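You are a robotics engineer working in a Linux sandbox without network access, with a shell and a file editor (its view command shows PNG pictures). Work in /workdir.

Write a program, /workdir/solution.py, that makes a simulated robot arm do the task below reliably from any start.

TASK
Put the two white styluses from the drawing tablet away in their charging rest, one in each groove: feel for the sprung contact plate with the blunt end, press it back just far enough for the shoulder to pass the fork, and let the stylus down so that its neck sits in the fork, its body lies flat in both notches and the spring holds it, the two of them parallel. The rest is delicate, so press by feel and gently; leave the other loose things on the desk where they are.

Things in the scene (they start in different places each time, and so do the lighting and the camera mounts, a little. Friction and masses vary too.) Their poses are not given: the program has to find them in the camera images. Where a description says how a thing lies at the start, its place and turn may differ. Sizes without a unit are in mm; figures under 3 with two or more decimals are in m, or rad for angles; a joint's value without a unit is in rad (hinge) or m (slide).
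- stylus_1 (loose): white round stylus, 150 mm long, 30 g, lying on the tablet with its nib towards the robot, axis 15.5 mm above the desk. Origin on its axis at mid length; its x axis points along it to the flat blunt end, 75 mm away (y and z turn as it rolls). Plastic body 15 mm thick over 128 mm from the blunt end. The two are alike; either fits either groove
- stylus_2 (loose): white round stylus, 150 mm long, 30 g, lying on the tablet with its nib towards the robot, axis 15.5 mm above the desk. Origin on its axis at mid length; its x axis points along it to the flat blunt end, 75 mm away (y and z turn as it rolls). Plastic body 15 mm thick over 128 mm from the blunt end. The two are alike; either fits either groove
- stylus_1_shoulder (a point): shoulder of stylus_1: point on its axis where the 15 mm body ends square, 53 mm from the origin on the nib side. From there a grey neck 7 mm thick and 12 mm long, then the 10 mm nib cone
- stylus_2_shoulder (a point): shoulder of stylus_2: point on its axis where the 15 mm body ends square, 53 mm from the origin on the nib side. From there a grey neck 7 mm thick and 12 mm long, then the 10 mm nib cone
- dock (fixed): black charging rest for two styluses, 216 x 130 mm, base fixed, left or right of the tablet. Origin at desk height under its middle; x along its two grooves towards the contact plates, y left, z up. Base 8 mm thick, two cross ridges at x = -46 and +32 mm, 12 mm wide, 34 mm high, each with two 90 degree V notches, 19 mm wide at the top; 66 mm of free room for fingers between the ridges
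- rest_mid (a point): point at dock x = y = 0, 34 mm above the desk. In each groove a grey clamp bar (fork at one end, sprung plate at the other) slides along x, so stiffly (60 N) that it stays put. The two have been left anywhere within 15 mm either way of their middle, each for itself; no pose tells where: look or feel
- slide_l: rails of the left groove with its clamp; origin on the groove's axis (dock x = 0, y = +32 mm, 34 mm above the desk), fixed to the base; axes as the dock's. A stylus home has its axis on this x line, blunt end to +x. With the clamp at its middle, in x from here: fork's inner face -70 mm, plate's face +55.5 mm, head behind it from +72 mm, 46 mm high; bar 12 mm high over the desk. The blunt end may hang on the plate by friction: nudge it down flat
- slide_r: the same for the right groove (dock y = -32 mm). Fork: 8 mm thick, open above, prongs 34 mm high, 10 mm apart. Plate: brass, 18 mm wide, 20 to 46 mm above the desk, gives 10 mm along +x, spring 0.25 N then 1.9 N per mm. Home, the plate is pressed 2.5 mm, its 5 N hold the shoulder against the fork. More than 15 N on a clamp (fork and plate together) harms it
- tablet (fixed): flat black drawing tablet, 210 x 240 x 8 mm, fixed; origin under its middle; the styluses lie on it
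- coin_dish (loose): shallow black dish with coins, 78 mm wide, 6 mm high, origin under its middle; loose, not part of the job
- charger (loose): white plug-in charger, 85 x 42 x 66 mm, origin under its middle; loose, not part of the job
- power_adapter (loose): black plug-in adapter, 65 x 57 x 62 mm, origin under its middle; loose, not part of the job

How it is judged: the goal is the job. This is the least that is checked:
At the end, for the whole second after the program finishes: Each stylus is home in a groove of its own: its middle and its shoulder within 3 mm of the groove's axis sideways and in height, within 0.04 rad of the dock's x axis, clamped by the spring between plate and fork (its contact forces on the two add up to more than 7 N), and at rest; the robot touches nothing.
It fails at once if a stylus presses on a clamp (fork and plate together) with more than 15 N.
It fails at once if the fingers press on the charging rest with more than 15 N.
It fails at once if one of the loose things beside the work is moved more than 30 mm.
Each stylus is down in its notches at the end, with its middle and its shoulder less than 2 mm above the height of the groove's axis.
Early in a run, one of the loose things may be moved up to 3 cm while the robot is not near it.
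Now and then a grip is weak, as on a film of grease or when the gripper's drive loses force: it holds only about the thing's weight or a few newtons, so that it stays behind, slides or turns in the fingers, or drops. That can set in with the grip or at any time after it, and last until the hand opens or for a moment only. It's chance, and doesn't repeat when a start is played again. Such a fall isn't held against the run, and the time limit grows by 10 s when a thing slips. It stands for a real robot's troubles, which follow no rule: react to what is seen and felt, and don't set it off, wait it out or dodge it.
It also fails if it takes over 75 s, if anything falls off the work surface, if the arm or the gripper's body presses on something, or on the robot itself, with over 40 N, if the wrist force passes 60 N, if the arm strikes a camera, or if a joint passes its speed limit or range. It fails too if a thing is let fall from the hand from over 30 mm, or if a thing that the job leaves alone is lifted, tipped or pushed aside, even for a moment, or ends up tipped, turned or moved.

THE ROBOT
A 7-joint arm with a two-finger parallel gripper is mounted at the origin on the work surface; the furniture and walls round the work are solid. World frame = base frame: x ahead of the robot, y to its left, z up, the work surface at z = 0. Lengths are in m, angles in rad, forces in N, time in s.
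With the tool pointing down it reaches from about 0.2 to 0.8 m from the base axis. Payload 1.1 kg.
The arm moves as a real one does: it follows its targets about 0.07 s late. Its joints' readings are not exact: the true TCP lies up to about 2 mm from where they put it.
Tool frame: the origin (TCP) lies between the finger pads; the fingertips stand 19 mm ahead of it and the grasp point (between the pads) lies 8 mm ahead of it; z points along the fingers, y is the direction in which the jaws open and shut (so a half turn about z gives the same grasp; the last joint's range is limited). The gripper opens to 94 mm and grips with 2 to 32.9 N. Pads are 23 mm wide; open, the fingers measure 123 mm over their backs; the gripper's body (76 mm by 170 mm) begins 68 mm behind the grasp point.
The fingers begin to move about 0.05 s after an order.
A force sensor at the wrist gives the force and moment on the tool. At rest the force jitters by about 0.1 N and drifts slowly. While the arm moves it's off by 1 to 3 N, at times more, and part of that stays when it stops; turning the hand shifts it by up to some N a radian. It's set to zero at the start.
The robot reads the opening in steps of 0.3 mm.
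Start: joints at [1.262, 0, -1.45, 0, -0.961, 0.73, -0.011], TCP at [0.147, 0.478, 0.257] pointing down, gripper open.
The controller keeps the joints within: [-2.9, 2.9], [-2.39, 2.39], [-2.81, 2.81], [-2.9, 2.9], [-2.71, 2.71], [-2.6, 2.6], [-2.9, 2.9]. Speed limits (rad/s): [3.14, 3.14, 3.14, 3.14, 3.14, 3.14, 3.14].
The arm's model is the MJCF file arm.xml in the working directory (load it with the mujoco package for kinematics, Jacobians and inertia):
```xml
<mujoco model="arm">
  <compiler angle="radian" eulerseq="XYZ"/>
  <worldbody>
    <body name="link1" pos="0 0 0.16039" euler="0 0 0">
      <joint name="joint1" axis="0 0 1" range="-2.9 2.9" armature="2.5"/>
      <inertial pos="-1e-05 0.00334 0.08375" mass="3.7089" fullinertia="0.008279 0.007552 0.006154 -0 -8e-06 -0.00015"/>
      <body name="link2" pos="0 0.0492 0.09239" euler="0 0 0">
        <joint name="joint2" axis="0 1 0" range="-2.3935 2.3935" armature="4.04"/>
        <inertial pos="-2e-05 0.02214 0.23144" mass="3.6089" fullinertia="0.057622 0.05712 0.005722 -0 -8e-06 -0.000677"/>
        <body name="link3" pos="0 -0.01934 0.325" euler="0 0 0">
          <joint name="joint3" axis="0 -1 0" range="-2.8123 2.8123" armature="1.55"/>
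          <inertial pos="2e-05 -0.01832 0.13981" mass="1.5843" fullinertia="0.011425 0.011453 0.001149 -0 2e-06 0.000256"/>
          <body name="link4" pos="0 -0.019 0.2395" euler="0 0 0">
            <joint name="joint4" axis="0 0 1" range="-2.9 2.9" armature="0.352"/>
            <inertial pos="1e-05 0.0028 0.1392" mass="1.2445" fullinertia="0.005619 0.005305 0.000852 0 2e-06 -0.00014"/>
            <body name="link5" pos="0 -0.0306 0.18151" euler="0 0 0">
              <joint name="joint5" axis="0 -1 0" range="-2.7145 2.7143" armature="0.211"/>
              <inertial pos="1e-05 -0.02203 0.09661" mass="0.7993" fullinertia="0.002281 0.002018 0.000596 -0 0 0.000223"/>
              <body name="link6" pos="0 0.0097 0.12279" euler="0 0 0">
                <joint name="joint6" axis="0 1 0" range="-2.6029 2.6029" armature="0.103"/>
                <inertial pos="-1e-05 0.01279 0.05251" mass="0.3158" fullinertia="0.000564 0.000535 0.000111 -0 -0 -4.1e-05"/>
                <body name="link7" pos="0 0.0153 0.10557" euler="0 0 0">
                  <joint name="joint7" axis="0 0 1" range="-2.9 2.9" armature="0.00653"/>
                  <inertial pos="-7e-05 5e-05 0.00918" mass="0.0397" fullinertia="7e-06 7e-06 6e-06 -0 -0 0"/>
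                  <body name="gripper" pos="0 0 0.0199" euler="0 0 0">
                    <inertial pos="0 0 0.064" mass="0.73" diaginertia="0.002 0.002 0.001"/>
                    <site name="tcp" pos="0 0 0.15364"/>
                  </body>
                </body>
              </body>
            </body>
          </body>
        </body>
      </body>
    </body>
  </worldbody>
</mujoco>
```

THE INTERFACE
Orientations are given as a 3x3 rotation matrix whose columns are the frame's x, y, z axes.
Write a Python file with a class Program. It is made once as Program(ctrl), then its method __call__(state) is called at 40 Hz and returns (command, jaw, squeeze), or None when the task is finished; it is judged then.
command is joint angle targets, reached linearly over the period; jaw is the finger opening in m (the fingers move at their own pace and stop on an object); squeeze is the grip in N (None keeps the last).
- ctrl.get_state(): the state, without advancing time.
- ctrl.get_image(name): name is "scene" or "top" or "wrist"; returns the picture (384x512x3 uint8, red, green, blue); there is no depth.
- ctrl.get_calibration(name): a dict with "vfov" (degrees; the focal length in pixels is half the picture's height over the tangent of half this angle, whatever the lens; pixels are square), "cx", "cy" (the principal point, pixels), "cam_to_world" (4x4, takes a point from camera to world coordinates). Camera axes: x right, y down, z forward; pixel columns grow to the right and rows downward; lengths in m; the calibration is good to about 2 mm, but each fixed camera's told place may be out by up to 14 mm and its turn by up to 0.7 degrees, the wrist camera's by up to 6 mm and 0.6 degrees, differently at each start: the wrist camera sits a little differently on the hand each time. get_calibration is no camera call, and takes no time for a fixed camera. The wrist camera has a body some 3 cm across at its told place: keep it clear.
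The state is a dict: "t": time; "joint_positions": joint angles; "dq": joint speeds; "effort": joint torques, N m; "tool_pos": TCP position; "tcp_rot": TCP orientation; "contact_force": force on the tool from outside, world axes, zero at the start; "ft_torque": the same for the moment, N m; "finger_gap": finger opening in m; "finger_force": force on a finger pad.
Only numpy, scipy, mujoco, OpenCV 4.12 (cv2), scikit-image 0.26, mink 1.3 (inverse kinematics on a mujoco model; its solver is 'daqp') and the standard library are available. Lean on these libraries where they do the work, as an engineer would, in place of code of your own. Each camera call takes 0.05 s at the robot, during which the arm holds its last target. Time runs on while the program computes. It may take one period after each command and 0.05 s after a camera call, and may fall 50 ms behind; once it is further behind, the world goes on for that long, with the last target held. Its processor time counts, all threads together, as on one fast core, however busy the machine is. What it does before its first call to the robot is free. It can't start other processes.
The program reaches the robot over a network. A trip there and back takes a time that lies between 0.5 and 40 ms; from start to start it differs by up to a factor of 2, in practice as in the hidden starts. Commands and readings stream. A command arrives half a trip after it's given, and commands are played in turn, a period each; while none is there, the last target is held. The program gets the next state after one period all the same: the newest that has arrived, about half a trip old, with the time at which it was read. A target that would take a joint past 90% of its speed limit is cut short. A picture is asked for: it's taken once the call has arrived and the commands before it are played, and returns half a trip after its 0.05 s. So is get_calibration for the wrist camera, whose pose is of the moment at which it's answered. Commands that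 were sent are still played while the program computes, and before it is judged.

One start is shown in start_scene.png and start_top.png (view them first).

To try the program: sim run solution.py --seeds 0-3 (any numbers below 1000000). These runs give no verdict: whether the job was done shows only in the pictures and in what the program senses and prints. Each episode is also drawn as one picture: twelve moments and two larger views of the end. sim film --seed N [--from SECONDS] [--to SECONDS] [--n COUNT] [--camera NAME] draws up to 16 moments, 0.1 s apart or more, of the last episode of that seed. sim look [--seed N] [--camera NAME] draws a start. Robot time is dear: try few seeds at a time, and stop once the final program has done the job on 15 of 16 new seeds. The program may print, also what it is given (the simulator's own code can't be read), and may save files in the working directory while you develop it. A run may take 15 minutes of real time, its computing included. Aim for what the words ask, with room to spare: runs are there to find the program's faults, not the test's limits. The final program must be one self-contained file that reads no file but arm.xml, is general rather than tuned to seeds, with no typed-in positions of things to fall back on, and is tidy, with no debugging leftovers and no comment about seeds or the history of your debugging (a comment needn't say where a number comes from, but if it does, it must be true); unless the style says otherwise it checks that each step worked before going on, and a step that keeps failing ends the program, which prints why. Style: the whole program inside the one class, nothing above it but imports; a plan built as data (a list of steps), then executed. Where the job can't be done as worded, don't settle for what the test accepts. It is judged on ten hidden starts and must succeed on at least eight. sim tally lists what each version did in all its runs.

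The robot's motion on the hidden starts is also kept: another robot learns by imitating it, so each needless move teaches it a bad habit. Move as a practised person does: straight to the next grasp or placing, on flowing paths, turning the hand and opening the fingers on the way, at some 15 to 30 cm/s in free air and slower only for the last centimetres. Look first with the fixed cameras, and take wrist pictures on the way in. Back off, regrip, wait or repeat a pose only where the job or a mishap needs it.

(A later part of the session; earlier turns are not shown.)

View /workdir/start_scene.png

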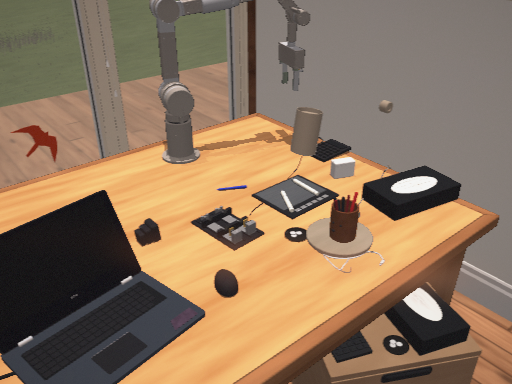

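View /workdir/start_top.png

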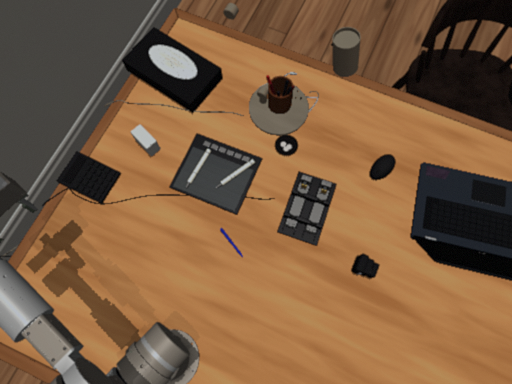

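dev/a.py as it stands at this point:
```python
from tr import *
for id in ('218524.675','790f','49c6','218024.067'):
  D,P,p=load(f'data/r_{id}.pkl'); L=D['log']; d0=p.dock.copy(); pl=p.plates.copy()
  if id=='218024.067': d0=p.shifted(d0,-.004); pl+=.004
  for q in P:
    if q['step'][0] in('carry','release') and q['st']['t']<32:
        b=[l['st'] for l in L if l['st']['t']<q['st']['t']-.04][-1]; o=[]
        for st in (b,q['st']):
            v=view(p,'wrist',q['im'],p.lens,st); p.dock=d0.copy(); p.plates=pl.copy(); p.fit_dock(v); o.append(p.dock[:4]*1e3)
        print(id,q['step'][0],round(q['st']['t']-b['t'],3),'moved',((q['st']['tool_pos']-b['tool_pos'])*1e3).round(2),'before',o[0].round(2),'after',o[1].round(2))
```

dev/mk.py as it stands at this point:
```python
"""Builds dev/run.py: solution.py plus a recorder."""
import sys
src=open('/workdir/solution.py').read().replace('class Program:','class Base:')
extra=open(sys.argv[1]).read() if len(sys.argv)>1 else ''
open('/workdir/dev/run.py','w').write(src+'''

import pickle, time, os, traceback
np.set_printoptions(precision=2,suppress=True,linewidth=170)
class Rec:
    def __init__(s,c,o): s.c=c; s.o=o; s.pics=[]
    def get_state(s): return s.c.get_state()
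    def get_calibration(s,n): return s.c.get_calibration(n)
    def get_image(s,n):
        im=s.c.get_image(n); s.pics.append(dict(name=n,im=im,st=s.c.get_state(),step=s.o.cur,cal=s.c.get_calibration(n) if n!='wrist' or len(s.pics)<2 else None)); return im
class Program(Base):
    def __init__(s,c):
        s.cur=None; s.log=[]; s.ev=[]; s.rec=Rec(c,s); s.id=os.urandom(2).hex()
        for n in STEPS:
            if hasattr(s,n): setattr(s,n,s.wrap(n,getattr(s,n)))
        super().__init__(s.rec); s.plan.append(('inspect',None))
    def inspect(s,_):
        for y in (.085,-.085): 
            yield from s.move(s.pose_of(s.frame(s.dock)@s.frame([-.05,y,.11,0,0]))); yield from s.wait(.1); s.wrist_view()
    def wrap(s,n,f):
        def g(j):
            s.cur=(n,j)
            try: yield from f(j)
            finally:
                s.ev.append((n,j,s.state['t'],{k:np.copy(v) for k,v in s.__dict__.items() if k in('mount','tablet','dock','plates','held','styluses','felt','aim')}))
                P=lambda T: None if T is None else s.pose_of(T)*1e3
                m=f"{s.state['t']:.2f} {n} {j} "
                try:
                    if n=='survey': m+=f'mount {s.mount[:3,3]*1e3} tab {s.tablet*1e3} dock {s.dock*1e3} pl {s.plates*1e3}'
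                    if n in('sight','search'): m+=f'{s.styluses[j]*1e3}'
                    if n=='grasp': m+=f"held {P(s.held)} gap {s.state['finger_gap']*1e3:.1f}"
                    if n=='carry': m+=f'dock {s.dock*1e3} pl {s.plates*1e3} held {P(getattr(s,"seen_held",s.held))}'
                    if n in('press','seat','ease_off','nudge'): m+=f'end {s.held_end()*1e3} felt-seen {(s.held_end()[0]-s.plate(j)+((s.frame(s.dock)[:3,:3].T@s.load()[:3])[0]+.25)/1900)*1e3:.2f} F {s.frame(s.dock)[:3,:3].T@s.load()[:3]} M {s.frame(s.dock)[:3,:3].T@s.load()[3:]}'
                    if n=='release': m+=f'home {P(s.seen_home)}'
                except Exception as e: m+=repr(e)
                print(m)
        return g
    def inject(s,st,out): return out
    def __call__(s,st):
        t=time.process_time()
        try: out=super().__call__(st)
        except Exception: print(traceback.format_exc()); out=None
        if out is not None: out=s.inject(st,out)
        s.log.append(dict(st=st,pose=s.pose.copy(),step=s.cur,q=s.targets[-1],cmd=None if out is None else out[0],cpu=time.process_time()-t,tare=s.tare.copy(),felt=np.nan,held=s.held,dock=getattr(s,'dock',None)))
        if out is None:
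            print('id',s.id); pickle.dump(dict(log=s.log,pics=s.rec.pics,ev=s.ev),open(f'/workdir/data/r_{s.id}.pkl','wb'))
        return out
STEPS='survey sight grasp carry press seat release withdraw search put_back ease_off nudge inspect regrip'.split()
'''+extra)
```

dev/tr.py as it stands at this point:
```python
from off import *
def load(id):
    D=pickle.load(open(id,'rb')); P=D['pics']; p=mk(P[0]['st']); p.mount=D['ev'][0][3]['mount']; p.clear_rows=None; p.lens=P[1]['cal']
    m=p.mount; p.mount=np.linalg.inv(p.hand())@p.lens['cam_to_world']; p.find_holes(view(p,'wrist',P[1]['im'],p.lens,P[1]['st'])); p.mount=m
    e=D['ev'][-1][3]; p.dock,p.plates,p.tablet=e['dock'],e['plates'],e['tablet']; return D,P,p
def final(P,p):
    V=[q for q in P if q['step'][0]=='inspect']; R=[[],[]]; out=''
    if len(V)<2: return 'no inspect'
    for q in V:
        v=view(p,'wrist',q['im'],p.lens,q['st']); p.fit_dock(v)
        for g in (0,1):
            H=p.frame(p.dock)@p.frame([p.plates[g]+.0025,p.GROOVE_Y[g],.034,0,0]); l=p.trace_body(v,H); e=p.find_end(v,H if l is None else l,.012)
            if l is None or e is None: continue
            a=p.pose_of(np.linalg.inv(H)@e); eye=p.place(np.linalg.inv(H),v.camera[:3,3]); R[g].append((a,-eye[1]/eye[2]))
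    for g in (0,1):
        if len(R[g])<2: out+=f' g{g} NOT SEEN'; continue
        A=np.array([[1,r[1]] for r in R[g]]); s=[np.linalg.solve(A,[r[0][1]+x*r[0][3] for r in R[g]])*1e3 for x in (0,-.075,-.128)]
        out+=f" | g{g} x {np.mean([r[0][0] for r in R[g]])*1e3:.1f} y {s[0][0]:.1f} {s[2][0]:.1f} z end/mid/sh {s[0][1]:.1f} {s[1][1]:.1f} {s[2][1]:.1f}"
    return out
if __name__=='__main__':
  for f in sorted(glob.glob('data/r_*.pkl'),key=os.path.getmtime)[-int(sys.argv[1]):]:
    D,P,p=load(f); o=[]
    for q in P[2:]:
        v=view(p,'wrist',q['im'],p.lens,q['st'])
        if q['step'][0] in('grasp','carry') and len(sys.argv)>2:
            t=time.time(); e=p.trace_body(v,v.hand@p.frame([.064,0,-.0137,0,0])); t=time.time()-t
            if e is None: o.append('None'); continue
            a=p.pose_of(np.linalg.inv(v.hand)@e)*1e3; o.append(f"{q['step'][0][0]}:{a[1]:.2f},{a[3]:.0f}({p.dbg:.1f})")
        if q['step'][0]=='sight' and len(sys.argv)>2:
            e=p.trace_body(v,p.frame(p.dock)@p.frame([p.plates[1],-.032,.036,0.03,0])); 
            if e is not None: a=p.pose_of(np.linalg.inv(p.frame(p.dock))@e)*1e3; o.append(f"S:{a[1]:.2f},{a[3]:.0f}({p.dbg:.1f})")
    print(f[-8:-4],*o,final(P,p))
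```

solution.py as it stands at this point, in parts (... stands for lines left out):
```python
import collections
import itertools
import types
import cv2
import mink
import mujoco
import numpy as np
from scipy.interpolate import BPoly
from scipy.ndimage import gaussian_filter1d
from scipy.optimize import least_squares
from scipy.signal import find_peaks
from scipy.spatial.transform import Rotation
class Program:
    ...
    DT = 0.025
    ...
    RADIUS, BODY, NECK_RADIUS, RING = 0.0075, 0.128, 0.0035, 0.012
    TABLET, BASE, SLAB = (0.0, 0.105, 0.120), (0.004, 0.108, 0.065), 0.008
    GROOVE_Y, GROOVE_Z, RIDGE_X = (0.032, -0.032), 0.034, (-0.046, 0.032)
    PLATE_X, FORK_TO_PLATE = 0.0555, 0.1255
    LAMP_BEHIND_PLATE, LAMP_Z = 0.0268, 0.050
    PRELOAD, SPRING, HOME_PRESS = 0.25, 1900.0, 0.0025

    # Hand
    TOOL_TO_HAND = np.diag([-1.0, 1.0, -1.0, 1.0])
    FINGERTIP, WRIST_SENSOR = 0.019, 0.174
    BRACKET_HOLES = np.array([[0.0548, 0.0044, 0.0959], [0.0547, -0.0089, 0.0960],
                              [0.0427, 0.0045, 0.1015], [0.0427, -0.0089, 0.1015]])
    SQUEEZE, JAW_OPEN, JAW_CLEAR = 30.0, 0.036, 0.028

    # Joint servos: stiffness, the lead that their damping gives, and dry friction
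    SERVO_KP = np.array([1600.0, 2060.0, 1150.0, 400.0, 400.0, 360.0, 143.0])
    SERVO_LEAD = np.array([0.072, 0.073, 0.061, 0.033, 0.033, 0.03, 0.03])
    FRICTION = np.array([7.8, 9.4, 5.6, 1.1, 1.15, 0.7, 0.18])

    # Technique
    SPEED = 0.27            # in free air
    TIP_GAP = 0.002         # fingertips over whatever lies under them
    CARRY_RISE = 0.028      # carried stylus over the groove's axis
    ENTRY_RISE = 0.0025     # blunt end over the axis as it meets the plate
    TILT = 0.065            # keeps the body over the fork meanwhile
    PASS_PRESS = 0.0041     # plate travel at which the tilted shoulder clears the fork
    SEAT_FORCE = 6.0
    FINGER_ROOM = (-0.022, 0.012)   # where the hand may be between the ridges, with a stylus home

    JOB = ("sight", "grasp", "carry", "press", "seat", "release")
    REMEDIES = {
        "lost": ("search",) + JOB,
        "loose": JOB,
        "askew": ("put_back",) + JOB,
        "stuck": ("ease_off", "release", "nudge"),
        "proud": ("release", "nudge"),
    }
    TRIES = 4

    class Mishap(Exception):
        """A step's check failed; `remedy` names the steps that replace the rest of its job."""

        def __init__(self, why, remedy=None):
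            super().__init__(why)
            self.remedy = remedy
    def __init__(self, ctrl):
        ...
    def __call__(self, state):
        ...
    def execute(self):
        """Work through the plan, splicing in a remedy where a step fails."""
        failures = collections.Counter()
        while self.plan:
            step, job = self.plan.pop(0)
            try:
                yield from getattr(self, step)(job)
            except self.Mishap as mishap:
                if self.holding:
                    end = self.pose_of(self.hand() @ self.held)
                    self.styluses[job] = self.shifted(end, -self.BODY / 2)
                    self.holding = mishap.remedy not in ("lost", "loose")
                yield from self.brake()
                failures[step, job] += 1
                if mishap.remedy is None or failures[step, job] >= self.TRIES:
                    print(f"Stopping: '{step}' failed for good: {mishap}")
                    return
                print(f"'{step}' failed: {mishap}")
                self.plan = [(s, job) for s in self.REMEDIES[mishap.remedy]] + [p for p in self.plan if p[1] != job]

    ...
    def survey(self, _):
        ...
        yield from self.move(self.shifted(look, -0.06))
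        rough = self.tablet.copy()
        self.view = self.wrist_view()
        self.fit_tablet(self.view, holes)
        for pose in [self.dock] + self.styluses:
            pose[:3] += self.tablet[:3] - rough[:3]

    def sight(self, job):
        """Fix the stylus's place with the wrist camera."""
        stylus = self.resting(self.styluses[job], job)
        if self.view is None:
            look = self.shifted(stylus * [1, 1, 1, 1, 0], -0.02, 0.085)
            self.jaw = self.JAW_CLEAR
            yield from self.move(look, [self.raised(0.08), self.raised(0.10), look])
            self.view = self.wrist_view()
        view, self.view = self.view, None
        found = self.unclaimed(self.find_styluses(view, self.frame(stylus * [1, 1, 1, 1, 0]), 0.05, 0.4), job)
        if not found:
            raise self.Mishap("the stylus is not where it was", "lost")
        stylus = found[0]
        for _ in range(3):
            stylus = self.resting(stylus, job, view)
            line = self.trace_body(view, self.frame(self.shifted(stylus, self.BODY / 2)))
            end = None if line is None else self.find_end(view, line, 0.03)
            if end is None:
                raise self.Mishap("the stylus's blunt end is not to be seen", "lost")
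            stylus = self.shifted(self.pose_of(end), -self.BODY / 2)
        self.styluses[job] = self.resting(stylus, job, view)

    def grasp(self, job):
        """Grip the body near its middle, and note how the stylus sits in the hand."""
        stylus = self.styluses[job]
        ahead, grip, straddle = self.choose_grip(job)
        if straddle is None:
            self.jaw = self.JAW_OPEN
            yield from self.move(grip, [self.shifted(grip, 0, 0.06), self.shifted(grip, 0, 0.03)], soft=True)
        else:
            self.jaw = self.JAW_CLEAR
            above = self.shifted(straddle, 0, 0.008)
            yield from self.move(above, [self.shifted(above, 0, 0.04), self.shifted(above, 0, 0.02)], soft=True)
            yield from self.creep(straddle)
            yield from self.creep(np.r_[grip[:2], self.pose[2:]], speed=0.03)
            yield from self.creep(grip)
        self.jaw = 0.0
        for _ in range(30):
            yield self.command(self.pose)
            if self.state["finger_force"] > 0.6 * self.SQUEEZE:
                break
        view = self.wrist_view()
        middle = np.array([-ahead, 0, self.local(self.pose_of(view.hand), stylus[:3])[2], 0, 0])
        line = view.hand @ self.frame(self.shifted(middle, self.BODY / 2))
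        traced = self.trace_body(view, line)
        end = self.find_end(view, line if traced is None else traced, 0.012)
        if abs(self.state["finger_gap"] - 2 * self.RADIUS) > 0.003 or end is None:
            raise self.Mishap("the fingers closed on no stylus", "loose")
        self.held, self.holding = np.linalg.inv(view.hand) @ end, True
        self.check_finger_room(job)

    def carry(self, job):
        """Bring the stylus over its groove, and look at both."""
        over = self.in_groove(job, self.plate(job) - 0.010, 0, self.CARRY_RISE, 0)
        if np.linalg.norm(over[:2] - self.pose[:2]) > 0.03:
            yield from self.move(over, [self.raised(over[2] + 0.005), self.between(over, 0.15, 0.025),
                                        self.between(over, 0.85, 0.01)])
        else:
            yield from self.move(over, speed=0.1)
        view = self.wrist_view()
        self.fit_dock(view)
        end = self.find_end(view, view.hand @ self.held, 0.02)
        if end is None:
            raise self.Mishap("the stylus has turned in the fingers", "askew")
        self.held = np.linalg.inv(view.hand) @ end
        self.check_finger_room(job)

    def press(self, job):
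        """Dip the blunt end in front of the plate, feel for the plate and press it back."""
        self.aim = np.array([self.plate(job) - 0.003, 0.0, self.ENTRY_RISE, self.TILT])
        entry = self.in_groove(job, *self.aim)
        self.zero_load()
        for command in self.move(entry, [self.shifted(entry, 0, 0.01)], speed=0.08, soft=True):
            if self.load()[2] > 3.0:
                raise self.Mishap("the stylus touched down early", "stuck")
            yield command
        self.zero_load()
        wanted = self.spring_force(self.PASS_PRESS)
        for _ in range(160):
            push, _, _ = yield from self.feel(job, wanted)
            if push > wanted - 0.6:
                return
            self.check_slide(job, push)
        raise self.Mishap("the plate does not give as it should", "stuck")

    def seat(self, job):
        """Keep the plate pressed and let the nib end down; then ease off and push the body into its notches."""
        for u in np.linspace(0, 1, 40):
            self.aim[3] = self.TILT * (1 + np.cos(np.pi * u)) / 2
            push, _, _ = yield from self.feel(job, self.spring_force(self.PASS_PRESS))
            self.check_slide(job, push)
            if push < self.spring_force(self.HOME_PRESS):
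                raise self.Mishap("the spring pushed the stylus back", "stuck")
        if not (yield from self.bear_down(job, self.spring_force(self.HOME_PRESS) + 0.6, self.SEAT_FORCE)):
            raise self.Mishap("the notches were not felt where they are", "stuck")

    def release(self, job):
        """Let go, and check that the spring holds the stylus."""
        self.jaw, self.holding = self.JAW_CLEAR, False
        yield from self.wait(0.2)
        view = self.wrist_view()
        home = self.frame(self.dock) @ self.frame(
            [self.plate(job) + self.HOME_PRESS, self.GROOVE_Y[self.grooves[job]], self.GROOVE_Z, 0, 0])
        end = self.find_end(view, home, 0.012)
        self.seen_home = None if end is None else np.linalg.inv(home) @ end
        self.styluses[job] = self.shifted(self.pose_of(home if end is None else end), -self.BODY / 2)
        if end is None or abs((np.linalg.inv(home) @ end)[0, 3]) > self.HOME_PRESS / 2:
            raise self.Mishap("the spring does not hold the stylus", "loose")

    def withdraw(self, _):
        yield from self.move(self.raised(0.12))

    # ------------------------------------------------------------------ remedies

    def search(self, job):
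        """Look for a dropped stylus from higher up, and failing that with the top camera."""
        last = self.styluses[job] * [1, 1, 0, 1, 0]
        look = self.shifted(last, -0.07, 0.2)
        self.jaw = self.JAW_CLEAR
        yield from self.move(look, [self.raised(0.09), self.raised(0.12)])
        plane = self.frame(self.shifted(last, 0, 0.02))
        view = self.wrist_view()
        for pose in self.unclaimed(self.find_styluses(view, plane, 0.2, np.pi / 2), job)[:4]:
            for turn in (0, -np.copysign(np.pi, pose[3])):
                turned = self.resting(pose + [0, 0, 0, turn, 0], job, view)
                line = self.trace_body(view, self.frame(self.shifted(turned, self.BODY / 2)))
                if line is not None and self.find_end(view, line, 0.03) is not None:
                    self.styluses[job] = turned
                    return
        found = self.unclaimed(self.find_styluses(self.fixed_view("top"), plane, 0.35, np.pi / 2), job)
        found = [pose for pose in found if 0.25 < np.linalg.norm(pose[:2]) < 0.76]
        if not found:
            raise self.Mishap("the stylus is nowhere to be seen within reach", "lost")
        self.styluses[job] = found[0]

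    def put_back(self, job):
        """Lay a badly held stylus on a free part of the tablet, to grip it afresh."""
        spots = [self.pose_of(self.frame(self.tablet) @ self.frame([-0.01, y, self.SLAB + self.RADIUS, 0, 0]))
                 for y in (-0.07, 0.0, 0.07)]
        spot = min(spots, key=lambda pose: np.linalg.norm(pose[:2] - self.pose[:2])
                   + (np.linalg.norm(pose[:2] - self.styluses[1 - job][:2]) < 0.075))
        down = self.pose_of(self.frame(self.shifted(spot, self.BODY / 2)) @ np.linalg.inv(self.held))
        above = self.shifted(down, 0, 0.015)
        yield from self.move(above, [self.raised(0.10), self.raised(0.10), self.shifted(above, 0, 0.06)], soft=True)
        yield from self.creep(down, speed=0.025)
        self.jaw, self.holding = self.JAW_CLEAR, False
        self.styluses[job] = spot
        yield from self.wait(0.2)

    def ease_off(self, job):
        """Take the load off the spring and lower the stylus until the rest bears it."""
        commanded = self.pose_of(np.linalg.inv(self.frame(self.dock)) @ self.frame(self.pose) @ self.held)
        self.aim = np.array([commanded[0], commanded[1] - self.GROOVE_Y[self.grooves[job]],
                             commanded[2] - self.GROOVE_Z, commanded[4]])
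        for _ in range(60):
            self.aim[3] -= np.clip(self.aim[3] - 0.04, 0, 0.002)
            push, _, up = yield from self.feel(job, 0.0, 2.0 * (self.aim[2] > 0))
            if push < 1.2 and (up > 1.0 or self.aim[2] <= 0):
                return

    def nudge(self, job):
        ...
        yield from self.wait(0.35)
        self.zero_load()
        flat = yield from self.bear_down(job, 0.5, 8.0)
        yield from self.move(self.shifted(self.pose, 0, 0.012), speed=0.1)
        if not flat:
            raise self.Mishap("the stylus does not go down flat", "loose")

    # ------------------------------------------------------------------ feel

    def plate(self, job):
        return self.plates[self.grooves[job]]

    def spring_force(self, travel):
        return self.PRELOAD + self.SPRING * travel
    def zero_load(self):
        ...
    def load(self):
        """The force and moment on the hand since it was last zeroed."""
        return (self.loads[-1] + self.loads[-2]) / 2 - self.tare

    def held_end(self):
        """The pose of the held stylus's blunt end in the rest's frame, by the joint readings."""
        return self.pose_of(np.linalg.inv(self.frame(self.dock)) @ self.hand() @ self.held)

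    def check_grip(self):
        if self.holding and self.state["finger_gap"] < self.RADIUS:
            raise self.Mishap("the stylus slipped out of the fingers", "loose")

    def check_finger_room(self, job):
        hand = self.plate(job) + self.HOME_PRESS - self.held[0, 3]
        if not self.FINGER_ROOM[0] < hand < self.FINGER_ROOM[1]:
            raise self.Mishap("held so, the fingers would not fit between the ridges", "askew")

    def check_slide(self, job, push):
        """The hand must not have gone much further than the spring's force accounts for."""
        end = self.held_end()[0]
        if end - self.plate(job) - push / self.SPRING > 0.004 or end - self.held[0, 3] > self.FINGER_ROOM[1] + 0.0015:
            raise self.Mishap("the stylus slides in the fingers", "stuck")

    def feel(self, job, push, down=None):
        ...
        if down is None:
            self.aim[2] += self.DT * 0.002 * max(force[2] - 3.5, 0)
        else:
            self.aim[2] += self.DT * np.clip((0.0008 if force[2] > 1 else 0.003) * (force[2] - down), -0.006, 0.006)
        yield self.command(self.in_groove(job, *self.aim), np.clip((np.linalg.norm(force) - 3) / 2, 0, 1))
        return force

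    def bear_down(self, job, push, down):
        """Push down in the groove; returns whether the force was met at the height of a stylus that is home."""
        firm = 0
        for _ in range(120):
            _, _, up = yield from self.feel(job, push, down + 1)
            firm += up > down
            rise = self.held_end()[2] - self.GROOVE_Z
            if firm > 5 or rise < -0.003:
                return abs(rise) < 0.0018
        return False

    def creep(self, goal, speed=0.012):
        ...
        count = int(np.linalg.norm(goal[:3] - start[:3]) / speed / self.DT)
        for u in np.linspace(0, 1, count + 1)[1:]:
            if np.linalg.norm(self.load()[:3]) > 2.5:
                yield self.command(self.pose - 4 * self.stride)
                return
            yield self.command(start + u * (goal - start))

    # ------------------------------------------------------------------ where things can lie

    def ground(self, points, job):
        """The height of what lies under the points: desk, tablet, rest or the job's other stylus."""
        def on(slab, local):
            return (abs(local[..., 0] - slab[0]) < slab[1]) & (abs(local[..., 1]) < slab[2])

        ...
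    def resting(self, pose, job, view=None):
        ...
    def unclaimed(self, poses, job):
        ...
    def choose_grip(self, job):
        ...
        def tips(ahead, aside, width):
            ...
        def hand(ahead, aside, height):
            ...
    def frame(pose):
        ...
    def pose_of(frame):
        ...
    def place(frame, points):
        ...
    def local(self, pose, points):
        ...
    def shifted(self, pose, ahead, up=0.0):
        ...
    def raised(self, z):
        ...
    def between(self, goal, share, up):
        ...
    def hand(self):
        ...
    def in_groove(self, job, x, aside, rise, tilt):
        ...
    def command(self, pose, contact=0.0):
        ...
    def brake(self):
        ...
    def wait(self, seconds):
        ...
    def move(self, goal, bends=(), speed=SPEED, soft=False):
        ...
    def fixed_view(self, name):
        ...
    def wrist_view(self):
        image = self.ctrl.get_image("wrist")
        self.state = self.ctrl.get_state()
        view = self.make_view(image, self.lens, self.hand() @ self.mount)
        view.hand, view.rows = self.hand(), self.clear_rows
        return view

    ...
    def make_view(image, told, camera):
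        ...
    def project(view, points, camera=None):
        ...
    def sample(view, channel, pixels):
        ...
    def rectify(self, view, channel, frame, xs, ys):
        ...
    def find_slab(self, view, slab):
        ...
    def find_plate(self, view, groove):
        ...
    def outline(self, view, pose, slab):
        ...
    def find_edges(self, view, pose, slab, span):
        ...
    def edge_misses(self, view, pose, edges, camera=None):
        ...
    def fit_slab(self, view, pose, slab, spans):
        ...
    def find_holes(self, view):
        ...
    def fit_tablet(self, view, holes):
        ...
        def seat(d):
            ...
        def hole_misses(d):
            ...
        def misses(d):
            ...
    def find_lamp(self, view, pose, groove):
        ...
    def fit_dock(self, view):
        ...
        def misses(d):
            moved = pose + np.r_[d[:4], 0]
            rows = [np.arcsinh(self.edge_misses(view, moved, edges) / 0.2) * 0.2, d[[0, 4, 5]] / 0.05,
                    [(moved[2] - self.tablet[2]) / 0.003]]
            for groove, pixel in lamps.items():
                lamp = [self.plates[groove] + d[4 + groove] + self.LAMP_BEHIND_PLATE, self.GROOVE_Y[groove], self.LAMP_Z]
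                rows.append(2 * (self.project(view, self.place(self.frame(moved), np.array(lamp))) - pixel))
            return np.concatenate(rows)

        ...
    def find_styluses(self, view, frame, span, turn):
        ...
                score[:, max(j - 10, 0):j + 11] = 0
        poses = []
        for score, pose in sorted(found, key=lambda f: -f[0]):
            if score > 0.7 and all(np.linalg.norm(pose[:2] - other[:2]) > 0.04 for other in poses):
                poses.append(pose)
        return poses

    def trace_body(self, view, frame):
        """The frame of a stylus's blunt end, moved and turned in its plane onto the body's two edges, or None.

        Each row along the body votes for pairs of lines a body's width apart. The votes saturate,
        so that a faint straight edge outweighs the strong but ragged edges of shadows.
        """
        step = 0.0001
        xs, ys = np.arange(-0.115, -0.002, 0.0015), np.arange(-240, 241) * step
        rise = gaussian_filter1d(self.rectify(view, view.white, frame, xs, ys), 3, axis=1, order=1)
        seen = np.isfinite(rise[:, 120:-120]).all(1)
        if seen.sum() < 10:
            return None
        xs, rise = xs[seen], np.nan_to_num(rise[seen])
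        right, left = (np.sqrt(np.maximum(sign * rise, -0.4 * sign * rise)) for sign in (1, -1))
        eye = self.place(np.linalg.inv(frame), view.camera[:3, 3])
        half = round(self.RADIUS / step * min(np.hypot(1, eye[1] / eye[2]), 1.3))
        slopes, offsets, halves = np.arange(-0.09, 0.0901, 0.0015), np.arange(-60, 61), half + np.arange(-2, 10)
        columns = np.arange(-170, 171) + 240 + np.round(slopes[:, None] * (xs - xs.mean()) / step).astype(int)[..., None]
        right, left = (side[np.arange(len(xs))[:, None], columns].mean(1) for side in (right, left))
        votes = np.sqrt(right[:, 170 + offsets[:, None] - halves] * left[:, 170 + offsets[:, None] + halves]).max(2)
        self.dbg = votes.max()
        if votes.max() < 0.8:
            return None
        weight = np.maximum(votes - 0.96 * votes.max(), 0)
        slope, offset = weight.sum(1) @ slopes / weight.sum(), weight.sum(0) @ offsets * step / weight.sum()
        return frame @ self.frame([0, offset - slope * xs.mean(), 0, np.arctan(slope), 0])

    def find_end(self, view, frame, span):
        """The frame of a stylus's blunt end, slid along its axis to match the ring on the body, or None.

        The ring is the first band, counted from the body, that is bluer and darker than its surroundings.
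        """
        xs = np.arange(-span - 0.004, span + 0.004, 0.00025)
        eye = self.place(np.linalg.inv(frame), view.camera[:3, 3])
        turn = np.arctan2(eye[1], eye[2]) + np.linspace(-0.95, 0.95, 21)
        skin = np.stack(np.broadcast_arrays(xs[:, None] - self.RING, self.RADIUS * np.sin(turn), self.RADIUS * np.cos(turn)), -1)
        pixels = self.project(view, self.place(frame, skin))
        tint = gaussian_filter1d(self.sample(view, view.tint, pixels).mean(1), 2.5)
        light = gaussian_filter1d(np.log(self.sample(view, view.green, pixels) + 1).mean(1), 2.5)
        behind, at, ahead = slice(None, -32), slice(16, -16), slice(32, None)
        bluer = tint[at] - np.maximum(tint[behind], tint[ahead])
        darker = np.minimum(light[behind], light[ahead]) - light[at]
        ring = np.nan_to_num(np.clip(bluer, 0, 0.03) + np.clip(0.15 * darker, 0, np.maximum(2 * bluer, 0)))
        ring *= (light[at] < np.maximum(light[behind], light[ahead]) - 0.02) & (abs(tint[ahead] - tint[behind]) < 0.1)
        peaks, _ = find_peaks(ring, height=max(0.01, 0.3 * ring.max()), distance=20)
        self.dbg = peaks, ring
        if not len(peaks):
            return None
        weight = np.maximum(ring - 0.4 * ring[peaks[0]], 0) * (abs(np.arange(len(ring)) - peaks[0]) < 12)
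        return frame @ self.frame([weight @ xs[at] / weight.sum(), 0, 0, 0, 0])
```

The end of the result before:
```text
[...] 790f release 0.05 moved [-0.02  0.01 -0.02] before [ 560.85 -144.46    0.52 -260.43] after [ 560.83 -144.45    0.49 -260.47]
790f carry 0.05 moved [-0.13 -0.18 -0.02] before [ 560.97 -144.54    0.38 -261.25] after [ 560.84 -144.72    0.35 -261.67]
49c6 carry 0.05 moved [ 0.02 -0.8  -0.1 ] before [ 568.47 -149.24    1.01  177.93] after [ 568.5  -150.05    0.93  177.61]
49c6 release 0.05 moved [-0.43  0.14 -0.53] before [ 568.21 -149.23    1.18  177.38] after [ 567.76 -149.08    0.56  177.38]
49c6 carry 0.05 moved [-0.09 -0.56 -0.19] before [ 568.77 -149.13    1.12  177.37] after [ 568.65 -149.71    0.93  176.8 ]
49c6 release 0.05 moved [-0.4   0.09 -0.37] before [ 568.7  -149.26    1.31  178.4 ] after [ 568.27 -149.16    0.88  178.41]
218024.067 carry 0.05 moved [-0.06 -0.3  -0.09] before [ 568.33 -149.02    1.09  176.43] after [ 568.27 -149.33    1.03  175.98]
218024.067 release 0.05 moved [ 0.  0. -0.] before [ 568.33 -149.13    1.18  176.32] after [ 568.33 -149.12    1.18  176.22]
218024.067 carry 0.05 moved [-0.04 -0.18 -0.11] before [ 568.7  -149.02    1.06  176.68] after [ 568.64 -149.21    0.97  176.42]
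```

```bash
cd /workdir; python - <<'E'
s=open('solution.py').read()
def between(a,b,new):
    global s
    i=s.index(a); j=s.index(b,i) if b else len(s); s=s[:i]+new+s[j:]
def rep(a,b):
    global s
    assert s.count(a)==1,(s.count(a),a); s=s.replace(a,b)
rep("FINGERTIP, WRIST_SENSOR = 0.019, 0.174","FINGERTIP = 0.019")
between('    JOB = ("sight"','    TRIES','''    JOB = ("sight", "grasp", "carry", "press", "seat", "release")
    REMEDIES = {
        "lost": ("search", "sight", "watch") + JOB[1:],
        "loose": ("sight", "watch") + JOB[1:],
        "askew": ("put_back", "sight", "watch") + JOB[1:],
        "stuck": ("ease_off", "release", "nudge"),
        "unclamped": ("grasp", "press", "seat", "release"),
        "proud": ("nudge",),
    }
''')
between("                if self.holding:\n                    end","                failures[step","""                if self.holding:
                    self.styluses[job] = self.shifted(self.pose_of(self.hand() @ self.held), -self.BODY / 2)
                    self.holding = mishap.remedy in ("askew", "stuck")
                yield from self.brake()
""")
between("    def sight(self","    def withdraw",'''    def sight(self, job):
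        """Fix the stylus's place with the wrist camera."""
        if self.view is None:
            look = self.shifted(self.resting(self.styluses[job], job) * [1, 1, 1, 1, 0], -0.02, 0.085)
            self.check_reach(look)
            self.jaw = self.JAW_CLEAR
            yield from self.move(look, [self.raised(0.08), self.raised(0.10), look])
            self.view = self.wrist_view()
        view, self.view = self.view, None
        self.locate(view, job)

    def grasp(self, job):
        """Grip the body near its middle, and note how the stylus sits in the hand."""
        stylus = self.styluses[job]
        ahead, grip, straddle = self.choose_grip(job)
        if straddle is not None:
            above = self.shifted(straddle, 0, 0.008)
            yield from self.descend(above, 0.04, "loose")
            yield from self.creep(straddle)
            yield from self.creep(np.r_[grip[:2], self.pose[2:]], speed=0.03)
            yield from self.creep(grip)
        elif self.pose[2] - grip[2] < 0.02:
            yield from self.move(grip)
        else:
            self.jaw = self.JAW_OPEN
            yield from self.descend(grip, 0.06, "loose")
        self.jaw = 0.0
        for _ in range(30):
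            yield self.command(self.pose)
            if self.state["finger_force"] > 0.6 * self.SQUEEZE:
                break
        view = self.wrist_view()
        middle = np.array([-ahead, 0, self.local(self.pose_of(view.hand), stylus[:3])[2], 0, 0])
        held = self.find_held(view, self.frame(self.shifted(middle, self.BODY / 2)))
        if self.state["finger_gap"] < self.RADIUS or held is None:
            raise self.Mishap("the fingers closed on no stylus", "loose")
        self.held, self.holding = held, True
        hand_when_home = self.plate(job) + self.HOME_PRESS - held[0, 3]
        if (straddle is not None or abs(stylus[4]) > 0.1 or abs(held[1, 0]) > 0.04
                or not self.FINGER_ROOM[0] < hand_when_home < self.FINGER_ROOM[1]):
            raise self.Mishap("this grip will not do for the rest", "askew")

    def carry(self, job):
        """Bring the stylus over its groove, and look at both."""
        over = self.in_groove(job, self.plate(job) - 0.010, 0, self.CARRY_RISE, 0)
        yield from self.move(over, [self.raised(over[2] + 0.005), self.between(over, 0.15, 0.025),
                                    self.between(over, 0.85, 0.01)])
        view = self.wrist_view()
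        self.fit_dock(view)
        held = self.find_held(view, self.held)
        if held is None or np.linalg.norm(held[:3, 3] - self.held[:3, 3]) > 0.0015:
            raise self.Mishap("the stylus has shifted in the fingers", "askew")
        self.held = self.frame((self.pose_of(held) + self.pose_of(self.held)) / 2)

    def press(self, job):
        """Dip the blunt end in front of the plate, feel for the plate and press it back."""
        self.aim = np.array([self.plate(job) - 0.003, 0.0, self.ENTRY_RISE, self.TILT])
        entry = self.in_groove(job, *self.aim)
        if self.pose[2] > entry[2] + 0.01:
            yield from self.descend(entry, 0.01, "stuck", speed=0.08, limit=3.0)
        else:
            yield from self.move(entry)
        self.zero_load()
        wanted = self.spring_force(self.PASS_PRESS)
        for _ in range(160):
            push, _, _ = yield from self.feel(job, wanted)
            if push > wanted - 0.6:
                return
            self.check_slide(job, push)
        raise self.Mishap("the plate does not give as it should", "stuck")

    def seat(self, job):
        """Keep the plate pressed and let the nib end down; then ease off and push the body into its notches."""
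        for u in np.linspace(0, 1, 40):
            self.aim[3] = self.LAST_TILT + (self.TILT - self.LAST_TILT) * (1 + np.cos(np.pi * u)) / 2
            push, _, _ = yield from self.feel(job, self.spring_force(self.PASS_PRESS))
            self.check_slide(job, push)
            if push < self.spring_force(self.HOME_PRESS):
                raise self.Mishap("the spring pushed the stylus back", "stuck")
        rise = yield from self.bear_down(job, self.spring_force(self.HOME_PRESS) + 0.6, self.SEAT_FORCE, -0.003)
        if not -0.002 < rise < 0.002:
            raise self.Mishap("the notches were not felt where they are", "stuck")

    def release(self, job):
        """Let go, and check that the spring holds the stylus."""
        self.jaw, self.holding = self.JAW_CLEAR, False
        yield from self.wait(0.2)
        view = self.wrist_view()
        plate = self.frame(self.dock) @ self.frame([self.plate(job), self.GROOVE_Y[self.grooves[job]], self.GROOVE_Z, 0, 0])
        line = self.trace_body(view, plate)
        end = self.find_end(view, plate, 0.015)
        if end is None or line is None:
            raise self.Mishap("the stylus is not in its groove", "loose")
        pressed, aside = (np.linalg.inv(plate) @ end)[0, 3], (np.linalg.inv(plate) @ line)[1, 3]
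        self.seen_home = np.linalg.inv(plate) @ line @ self.frame([pressed, 0, 0, 0, 0])
        self.styluses[job] = self.shifted(self.pose_of(end), -self.BODY / 2)
        if abs(aside) > 0.003 or pressed > self.HOME_PRESS + 0.002:
            raise self.Mishap("the stylus is not in its groove", "loose")
        if pressed < self.HOME_PRESS - 0.0018:
            self.styluses[job] = self.resting(self.shifted(self.styluses[job], -0.0005), job)
            raise self.Mishap("the spring does not hold the stylus", "unclamped")

''')
rep("    PASS_PRESS =","    LAST_TILT = 0.004       # the blunt end goes down a little ahead of the nib\n    PASS_PRESS =")
rep('''    def put_back(self, job):''','''    def watch(self, job):
        """After a mishap the stylus may still be rolling: look until it lies still."""
        for _ in range(12):
            before = self.styluses[job]
            yield from self.wait(0.2)
            self.locate(self.wrist_view(), job)
            if np.linalg.norm(self.styluses[job][:2] - before[:2]) < 0.001:
                return
        raise self.Mishap("the stylus does not come to rest", "loose")

    def put_back(self, job):''')
rep("self.raised(0.10), self.shifted(above, 0, 0.06)], soft=True)","self.raised(0.10), self.shifted(above, 0, 0.08)], soft=True)")
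rep("above = self.shifted(down, 0, 0.015)","above = self.shifted(down, 0, 0.02)")
rep("yield from self.creep(down, speed=0.025)","yield from self.creep(down, speed=0.025, limit=6.0)")
between("        for _ in range(60):\n            self.aim[3] -=","    # ------------------------------------------------------------------ feel",'''        for _ in range(80):
            self.aim[3] -= np.clip(self.aim[3] - 0.04, 0, 0.002)
            push, _, up = yield from self.feel(job, 0.3, 2.0)
            if push < 1.2 and (1.0 < up < 4.0 or self.aim[2] < 0):
                return

    def nudge(self, job):
        """Push a clamped stylus flat with the shut fingertips."""
        self.held = self.frame([0, 0, -self.FINGERTIP - self.RADIUS, 0, 0])
        self.aim = np.array([np.mean(self.RIDGE_X), 0.0, 0.005, 0.0])
        over = self.in_groove(job, *self.aim)
        yield from self.move(over, [self.raised(over[2])], speed=0.1)
        self.jaw = 0.0
        yield from self.wait(0.3)
        self.zero_load()
        rise = yield from self.bear_down(job, 0.5, 7.0, -0.005)
        yield from self.move(self.shifted(self.pose, 0, 0.012), speed=0.1)
        if rise > 0:
            raise self.Mishap("the stylus does not go down flat", "proud")

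''')
between("    def check_grip","    def check_slide",'''    def check_grip(self):
        if self.holding and self.state["finger_gap"] < self.RADIUS:
            flung = np.linalg.norm(self.stride[:2]) > 0.1 * self.DT
            raise self.Mishap("the stylus slipped out of the fingers", "lost" if flung else "loose")

    def check_reach(self, pose):
        turn = abs(pose[3] - np.arctan2(pose[1], pose[0]))
        if not 0.22 < np.linalg.norm(pose[:2]) < 0.78 or turn > 2.8:
            raise self.Mishap("the stylus lies out of the arm's reach")

''')
between("    def bear_down","    # ------------------------------------------------------------------ where",'''    def bear_down(self, job, push, down, lowest):
        """Push down in the groove until that force is met; returns the height over the groove's axis."""
        firm, rise = 0, np.inf
        for _ in range(160):
            _, _, up = yield from self.feel(job, push, down + 1)
            firm += up > down
            rise = self.held_end()[2] - self.GROOVE_Z
            if firm > 5 or rise < lowest:
                break
        return rise

    def recoil(self):
        """Stop at once: take the target back to where the hand is."""
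        self.pose = self.pose_of(self.hand())
        yield self.command(self.pose)

    def descend(self, goal, over, remedy, speed=SPEED, limit=7.0):
        """Come down on `goal` from `over` above it, and stop if something is in the way."""
        self.zero_load()
        bends = [self.shifted(goal, 0, over)] + [self.shifted(goal, 0, over / 2)] * (over > 0.02)
        for command in self.move(goal, bends, speed, soft=True):
            yield command
            if self.load()[2] > limit:
                yield from self.recoil()
                raise self.Mishap("something was in the way", remedy)

    def creep(self, goal, speed=0.012, limit=2.5):
        """Move slowly and straight towards `goal`, as far as nothing is in the way."""
        start = self.pose
        self.zero_load()
        for u in np.linspace(0, 1, 1 + int(np.linalg.norm(goal[:3] - start[:3]) / speed / self.DT))[1:]:
            yield self.command(start + u * (goal - start))
            if np.linalg.norm(self.load()[:3]) > limit:
                yield from self.recoil()
                return

''')
rep('''        image = self.ctrl.get_image("wrist")
        self.state = self.ctrl.get_state()
        view = self.make_view(image, self.lens, self.hand() @ self.mount)''','''        self.state = self.ctrl.get_state()
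        view = self.make_view(self.ctrl.get_image("wrist"), self.lens, self.hand() @ self.mount)''')
rep('''    def trace_body(self''','''    def locate(self, view, job):
        """Update the job's stylus from a wrist view of where it should be."""
        plane = self.frame(self.resting(self.styluses[job], job) * [1, 1, 1, 1, 0])
        found = self.unclaimed(self.find_styluses(view, plane, 0.05, 0.4), job)
        if not found:
            raise self.Mishap("the stylus is not where it was", "lost")
        stylus = found[0]
        for _ in range(2):
            stylus = self.resting(stylus, job, view)
            line = self.trace_body(view, self.frame(self.shifted(stylus, self.BODY / 2)))
            end = None if line is None else self.find_end(view, line, 0.03)
            if end is None:
                raise self.Mishap("the stylus's blunt end is not to be seen", "lost")
            stylus = self.shifted(self.pose_of(end), -self.BODY / 2)
        self.styluses[job] = self.resting(stylus, job, view)

    def find_held(self, view, guess):
        """The frame of the held stylus's blunt end in the hand frame, or None."""
        line = self.trace_body(view, view.hand @ guess)
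        end = None if line is None else self.find_end(view, line, 0.012)
        return None if end is None else np.linalg.inv(view.hand) @ end

    def trace_body(self''')
rep("        self.dbg = votes.max()\n","");rep("        self.dbg = peaks, ring\n","")
rep("        look = self.shifted(last, -0.07, 0.2)\n","        look = self.shifted(last, -0.07, 0.2)\n        self.check_reach(look)\n")
rep("d[[0, 4, 5]] / 0.05,","d[[0, 4, 5]] / 0.02,")
open('solution.py','w').write(s)
m=open('dev/mk.py').read()
m=m.replace("im=s.c.get_image(n); s.pics.append(dict(name=n,im=im,st=s.c.get_state(),","st=s.c.get_state(); im=s.c.get_image(n); s.pics.append(dict(name=n,im=im,st=st,").replace("[-.05,y,.11","[-.03,y,.11").replace("'sight','search'","'sight','search','watch'").replace("put_back ease_off","put_back watch ease_off").replace('getattr(s,"seen_held",s.held)','s.held')
open('dev/mk.py','w').write(m)
E
sed -i 's/({p.dbg:.1f})//g' dev/tr.py
python dev/mk.py;  sim run dev/run.py --seeds 2-5; cd dev; python tr.py 4 v
```

```text
seed 2: ran (23.11 s, 0.34 s of it while the program computed)
  peaks (forces smoothed over 0.04 s; joint_speed as a share of its limit): {'wrist_N': 12.49, 'joint_speed': 0.24}
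  printed:
    2.84 survey None mount [ 76.05  -8.27 139.16] tab [ 533.04  143.82    0.6  -158.35    0.  ] dock [ 559.96 -147.15    0.6  -270.27    0.  ] pl [61.5 58.5]
    2.84 sight 0 [ 538.31   93.09   16.1  -495.67    0.  ]
    4.32 grasp 0 held [ 63.45  -1.41 -13.72  -5.33  -0.  ] gap 14.5
    5.92 carry 0 dock [ 561.04 -144.63    0.31 -261.35    0.  ] pl [59.94 57.09] held [ 63.44  -1.37 -13.72  -4.63  -0.  ]
    7.72 press 0 end [ 60.26 -32.29  35.51  -0.54  69.99] felt-seen -0.81 F [-7.81  0.8   0.34] M [0.2  1.33 0.05]
    9.69 seat 0 end [ 60.1  -32.08  34.85  -0.17  -2.01] felt-seen 0.40 F [-5.19  0.97  7.6 ] M [ 0.21  0.94 -0.01]
    9.89 release 0 home [ 1.81  0.05  0.    2.29 -0.  ]
    11.87 sight 1 [539.21 199.83  16.1  -22.81   0.  ]
    13.00 grasp 1 held [ 64.88  -1.3  -13.37  -4.59   0.  ] gap 14.5
    14.75 carry 1 dock [ 561.19 -144.73    0.54 -260.14    0.  ] pl [60.05 57.05] held [ 64.92  -1.42 -13.37 -14.85  -0.  ]
    16.60 press 1 end [63.72 31.97 35.35  0.45 71.15] felt-seen -0.31 F [-7.8   0.87  1.08] M [0.18 1.43 0.03]
    18.75 seat 1 end [63.4  32.2  34.95 -0.02 -1.88] felt-seen 1.13 F [-4.46  1.98 11.99] M [ 0.35  1.01 -0.08]
    18.95 release 1 home [ 2.01  0.19  0.    5.8  -0.  ]
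    19.73 withdraw None 
    21.76 inspect None 
    id 19f4
seed 3: ran (24.39 s, 0.26 s of it while the program computed)
  peaks (forces smoothed over 0.04 s; joint_speed as a share of its limit): {'wrist_N': 12.37, 'joint_speed': 0.34}
  printed:
    3.38 survey None mount [ 71.9   -8.36 136.53] tab [ 555.76 -135.33    0.74   36.99    0.  ] dock [ 544.09  165.85    0.74 -198.11    0.  ] pl [45.5 53.5]
    3.38 sight 0 [562.41 -76.23  16.24 426.32   0.  ]
    4.99 grasp 0 held [ 58.27  -0.48 -13.72  -1.33  -0.  ] gap 14.5
    6.69 carry 0 dock [ 544.93  164.41    0.69 -200.78    0.  ] pl [43.57 52.41] held [ 58.27  -0.31 -13.72  -3.5   -0.  ]
    8.52 press 0 end [46.97 31.64 35.61  0.33 69.86] felt-seen -0.53 F [-7.71  0.76  0.46] M [0.15 1.4  0.03]
    10.74 seat 0 end [46.1  32.41 33.91  0.68  0.15] felt-seen -0.69 F [-6.35 -1.35 11.03] M [-0.2   1.22 -0.01]
    10.94 release 0 home [ 1.96  0.25  0.    4.06 -0.  ]
    12.97 sight 1 [ 582.23 -195.41   16.24  -58.65    0.  ]
    14.04 grasp 1 held [ 62.28  -0.41 -13.27  -2.07  -0.  ] gap 14.5
    15.89 carry 1 dock [ 544.57  164.54    1.28 -201.13    0.  ] pl [43.66 52.34] held [ 62.28  -0.41 -13.27  -2.28  -0.  ]
    17.72 press 1 end [ 55.83 -32.23  35.56   0.05  69.96] felt-seen -0.52 F [-7.89  0.92  1.02] M [0.13 1.4  0.03]
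    19.84 seat 1 end [ 54.85 -31.69  33.63   0.57   0.73] felt-seen -0.58 F [-6.12 -0.66  8.23] M [-0.15  1.21 -0.01]
    20.04 release 1 home [ 2.    0.31  0.    3.53 -0.  ]
    20.82 withdraw None 
    23.04 inspect None 
    id 1299
seed 4: ran (24.57 s, 0.26 s of it while the program computed)
  peaks (forces smoothed over 0.04 s; joint_speed as a share of its limit): {'wrist_N': 10.73, 'joint_speed': 0.21}
  printed:
    3.23 survey None mount [ 71.21  -8.89 142.5 ] tab [ 555.95 -108.32   -0.52  122.43    0.  ] dock [535.65 208.89  -0.52  67.05   0.  ] pl [43.5 62.5]
    3.23 sight 0 [576.04 -51.99  14.98 -60.46   0.  ]
    4.84 grasp 0 held [ 58.53   0.15 -13.55  32.6   -0.  ] gap 14.5
    6.57 carry 0 dock [534.77 212.84  -0.38  83.16   0.  ] pl [40.89 60.78] held [ 58.5   -0.27 -13.55   3.31  -0.  ]
    8.44 press 0 end [44.96 31.73 35.58 -0.01 69.97] felt-seen 0.11 F [-7.76  0.44  1.45] M [0.03 1.34 0.  ]
    10.74 seat 0 end [44.07 32.27 33.79  0.3  -0.29] felt-seen 0.12 F [-6.05  0.39  7.35] M [0.07 1.1  0.01]
    10.94 release 0 home [ 3.27  0.21  0.    7.6  -0.  ]
    13.07 sight 1 [ 587.1  -171.41   14.98 -291.88    0.  ]
    14.14 grasp 1 held [ 65.38  -0.73 -13.32  -8.51  -0.  ] gap 14.5
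    16.07 carry 1 dock [534.29 212.88  -0.15  82.82   0.  ] pl [40.92 60.93] held [ 65.58  -0.71 -13.32  -3.84   0.  ]
    17.87 press 1 end [ 64.32 -31.94  35.31   1.13  70.82] felt-seen -0.58 F [-7.79  0.85  0.56] M [0.13 1.42 0.03]
    20.02 seat 1 end [ 63.51 -31.92  33.46  -0.28   0.27] felt-seen -0.77 F [-6.6   0.93  8.78] M [ 0.13  1.3  -0.03]
    20.22 release 1 home [ 2.06 -0.17  0.    0.68 -0.  ]
    21.00 withdraw None 
    23.23 inspect None 
    id 5203
seed 5: ran (24.44 s, 0.3 s of it while the program computed)
  peaks (forces smoothed over 0.04 s; joint_speed as a share of its limit): {'wrist_N': 12.37, 'joint_speed': 0.35}
  printed:
    3.25 survey None mount [ 68.94  -7.56 140.74] tab [ 515.46 -123.07   -0.18  -82.18    0.  ] dock [ 546.47  206.27   -0.18 -286.01    0.  ] pl [71.5 59.5]
    3.25 sight 0 [518.54 -62.97  15.32 434.53   0.  ]
    4.86 grasp 0 held [ 68.39  -0.96 -13.68  -5.39   0.  ] gap 14.5
    6.66 carry 0 dock [ 541.59  207.1     0.53 -269.4     0.  ] pl [70.89 59.89] held [ 68.43  -0.94 -13.68  -5.32   0.  ]
    8.41 press 0 end [73.8  31.49 35.56  0.37 69.69] felt-seen -1.00 F [-7.67  0.42 -0.26] M [0.04 1.39 0.01]
    10.56 seat 0 end [72.85 32.35 33.11  0.97  0.84] felt-seen -0.91 F [-5.69 -1.38  7.  ] M [-0.24  1.08 -0.  ]
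    10.76 release 0 home [ 1.68  0.17  0.    1.89 -0.  ]
    12.88 sight 1 [ 530.45 -184.67   15.32 -186.82    0.  ]
    13.96 grasp 1 held [ 64.86  -0.76 -13.33   8.99  -0.  ] gap 14.5
    15.91 carry 1 dock [ 541.56  207.12    0.35 -270.49    0.  ] pl [70.24 59.88] held [ 64.87  -0.9  -13.33   1.67  -0.  ]
    17.71 press 1 end [ 63.32 -32.41  35.57   0.43  69.88] felt-seen -0.42 F [-7.57  0.72 -0.04] M [0.15 1.38 0.04]
    19.88 seat 1 end [ 62.83 -31.57  33.89   0.86   0.15] felt-seen 0.25 F [-5.37 -2.08 11.18] M [-0.36  1.13  0.06]
    20.08 release 1 home [ 2.16  0.24  0.   -1.7  -0.  ]
    20.86 withdraw None 
    23.08 inspect None 
    id d1d1
seed 2 drawn, picture: /workdir/pics/film_14_2.png
seed 3 drawn, picture: /workdir/pics/film_14_3.png
seed 4 drawn, picture: /workdir/pics/film_14_4.png
seed 5 drawn, picture: /workdir/pics/film_14_5.png
4 run
19f4 g:-1.41,-5 c:-1.35,-5 g:-1.29,-5 c:-1.56,-21  | g0 x 0.2 y -0.1 -1.0 z end/mid/sh 3.4 4.0 4.3 | g1 x 0.1 y -1.4 -0.8 z end/mid/sh 3.6 2.8 2.2
1299 g:-0.44,0 c:-0.49,-4 g:-0.39,-2 c:-0.36,-0  | g0 x -0.1 y 0.5 0.1 z end/mid/sh 3.1 2.8 2.6 | g1 x -0.1 y 0.1 -0.5 z end/mid/sh 3.6 3.1 2.8
d1d1 g:-0.91,-4 c:-1.03,-7 g:-0.72,10 c:-1.06,-11  g0 NOT SEEN | g1 x -0.7 y 0.2 1.0 z end/mid/sh 4.1 5.1 5.8
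5203 g:-0.55,-7 c:-0.66,-17 g:-0.83,-15 c:-0.65,2  | g0 x -0.1 y 0.0 0.5 z end/mid/sh 4.1 4.2 4.2 | g1 x 0.2 y -0.2 -0.5 z end/mid/sh 4.6 4.1 3.8
```

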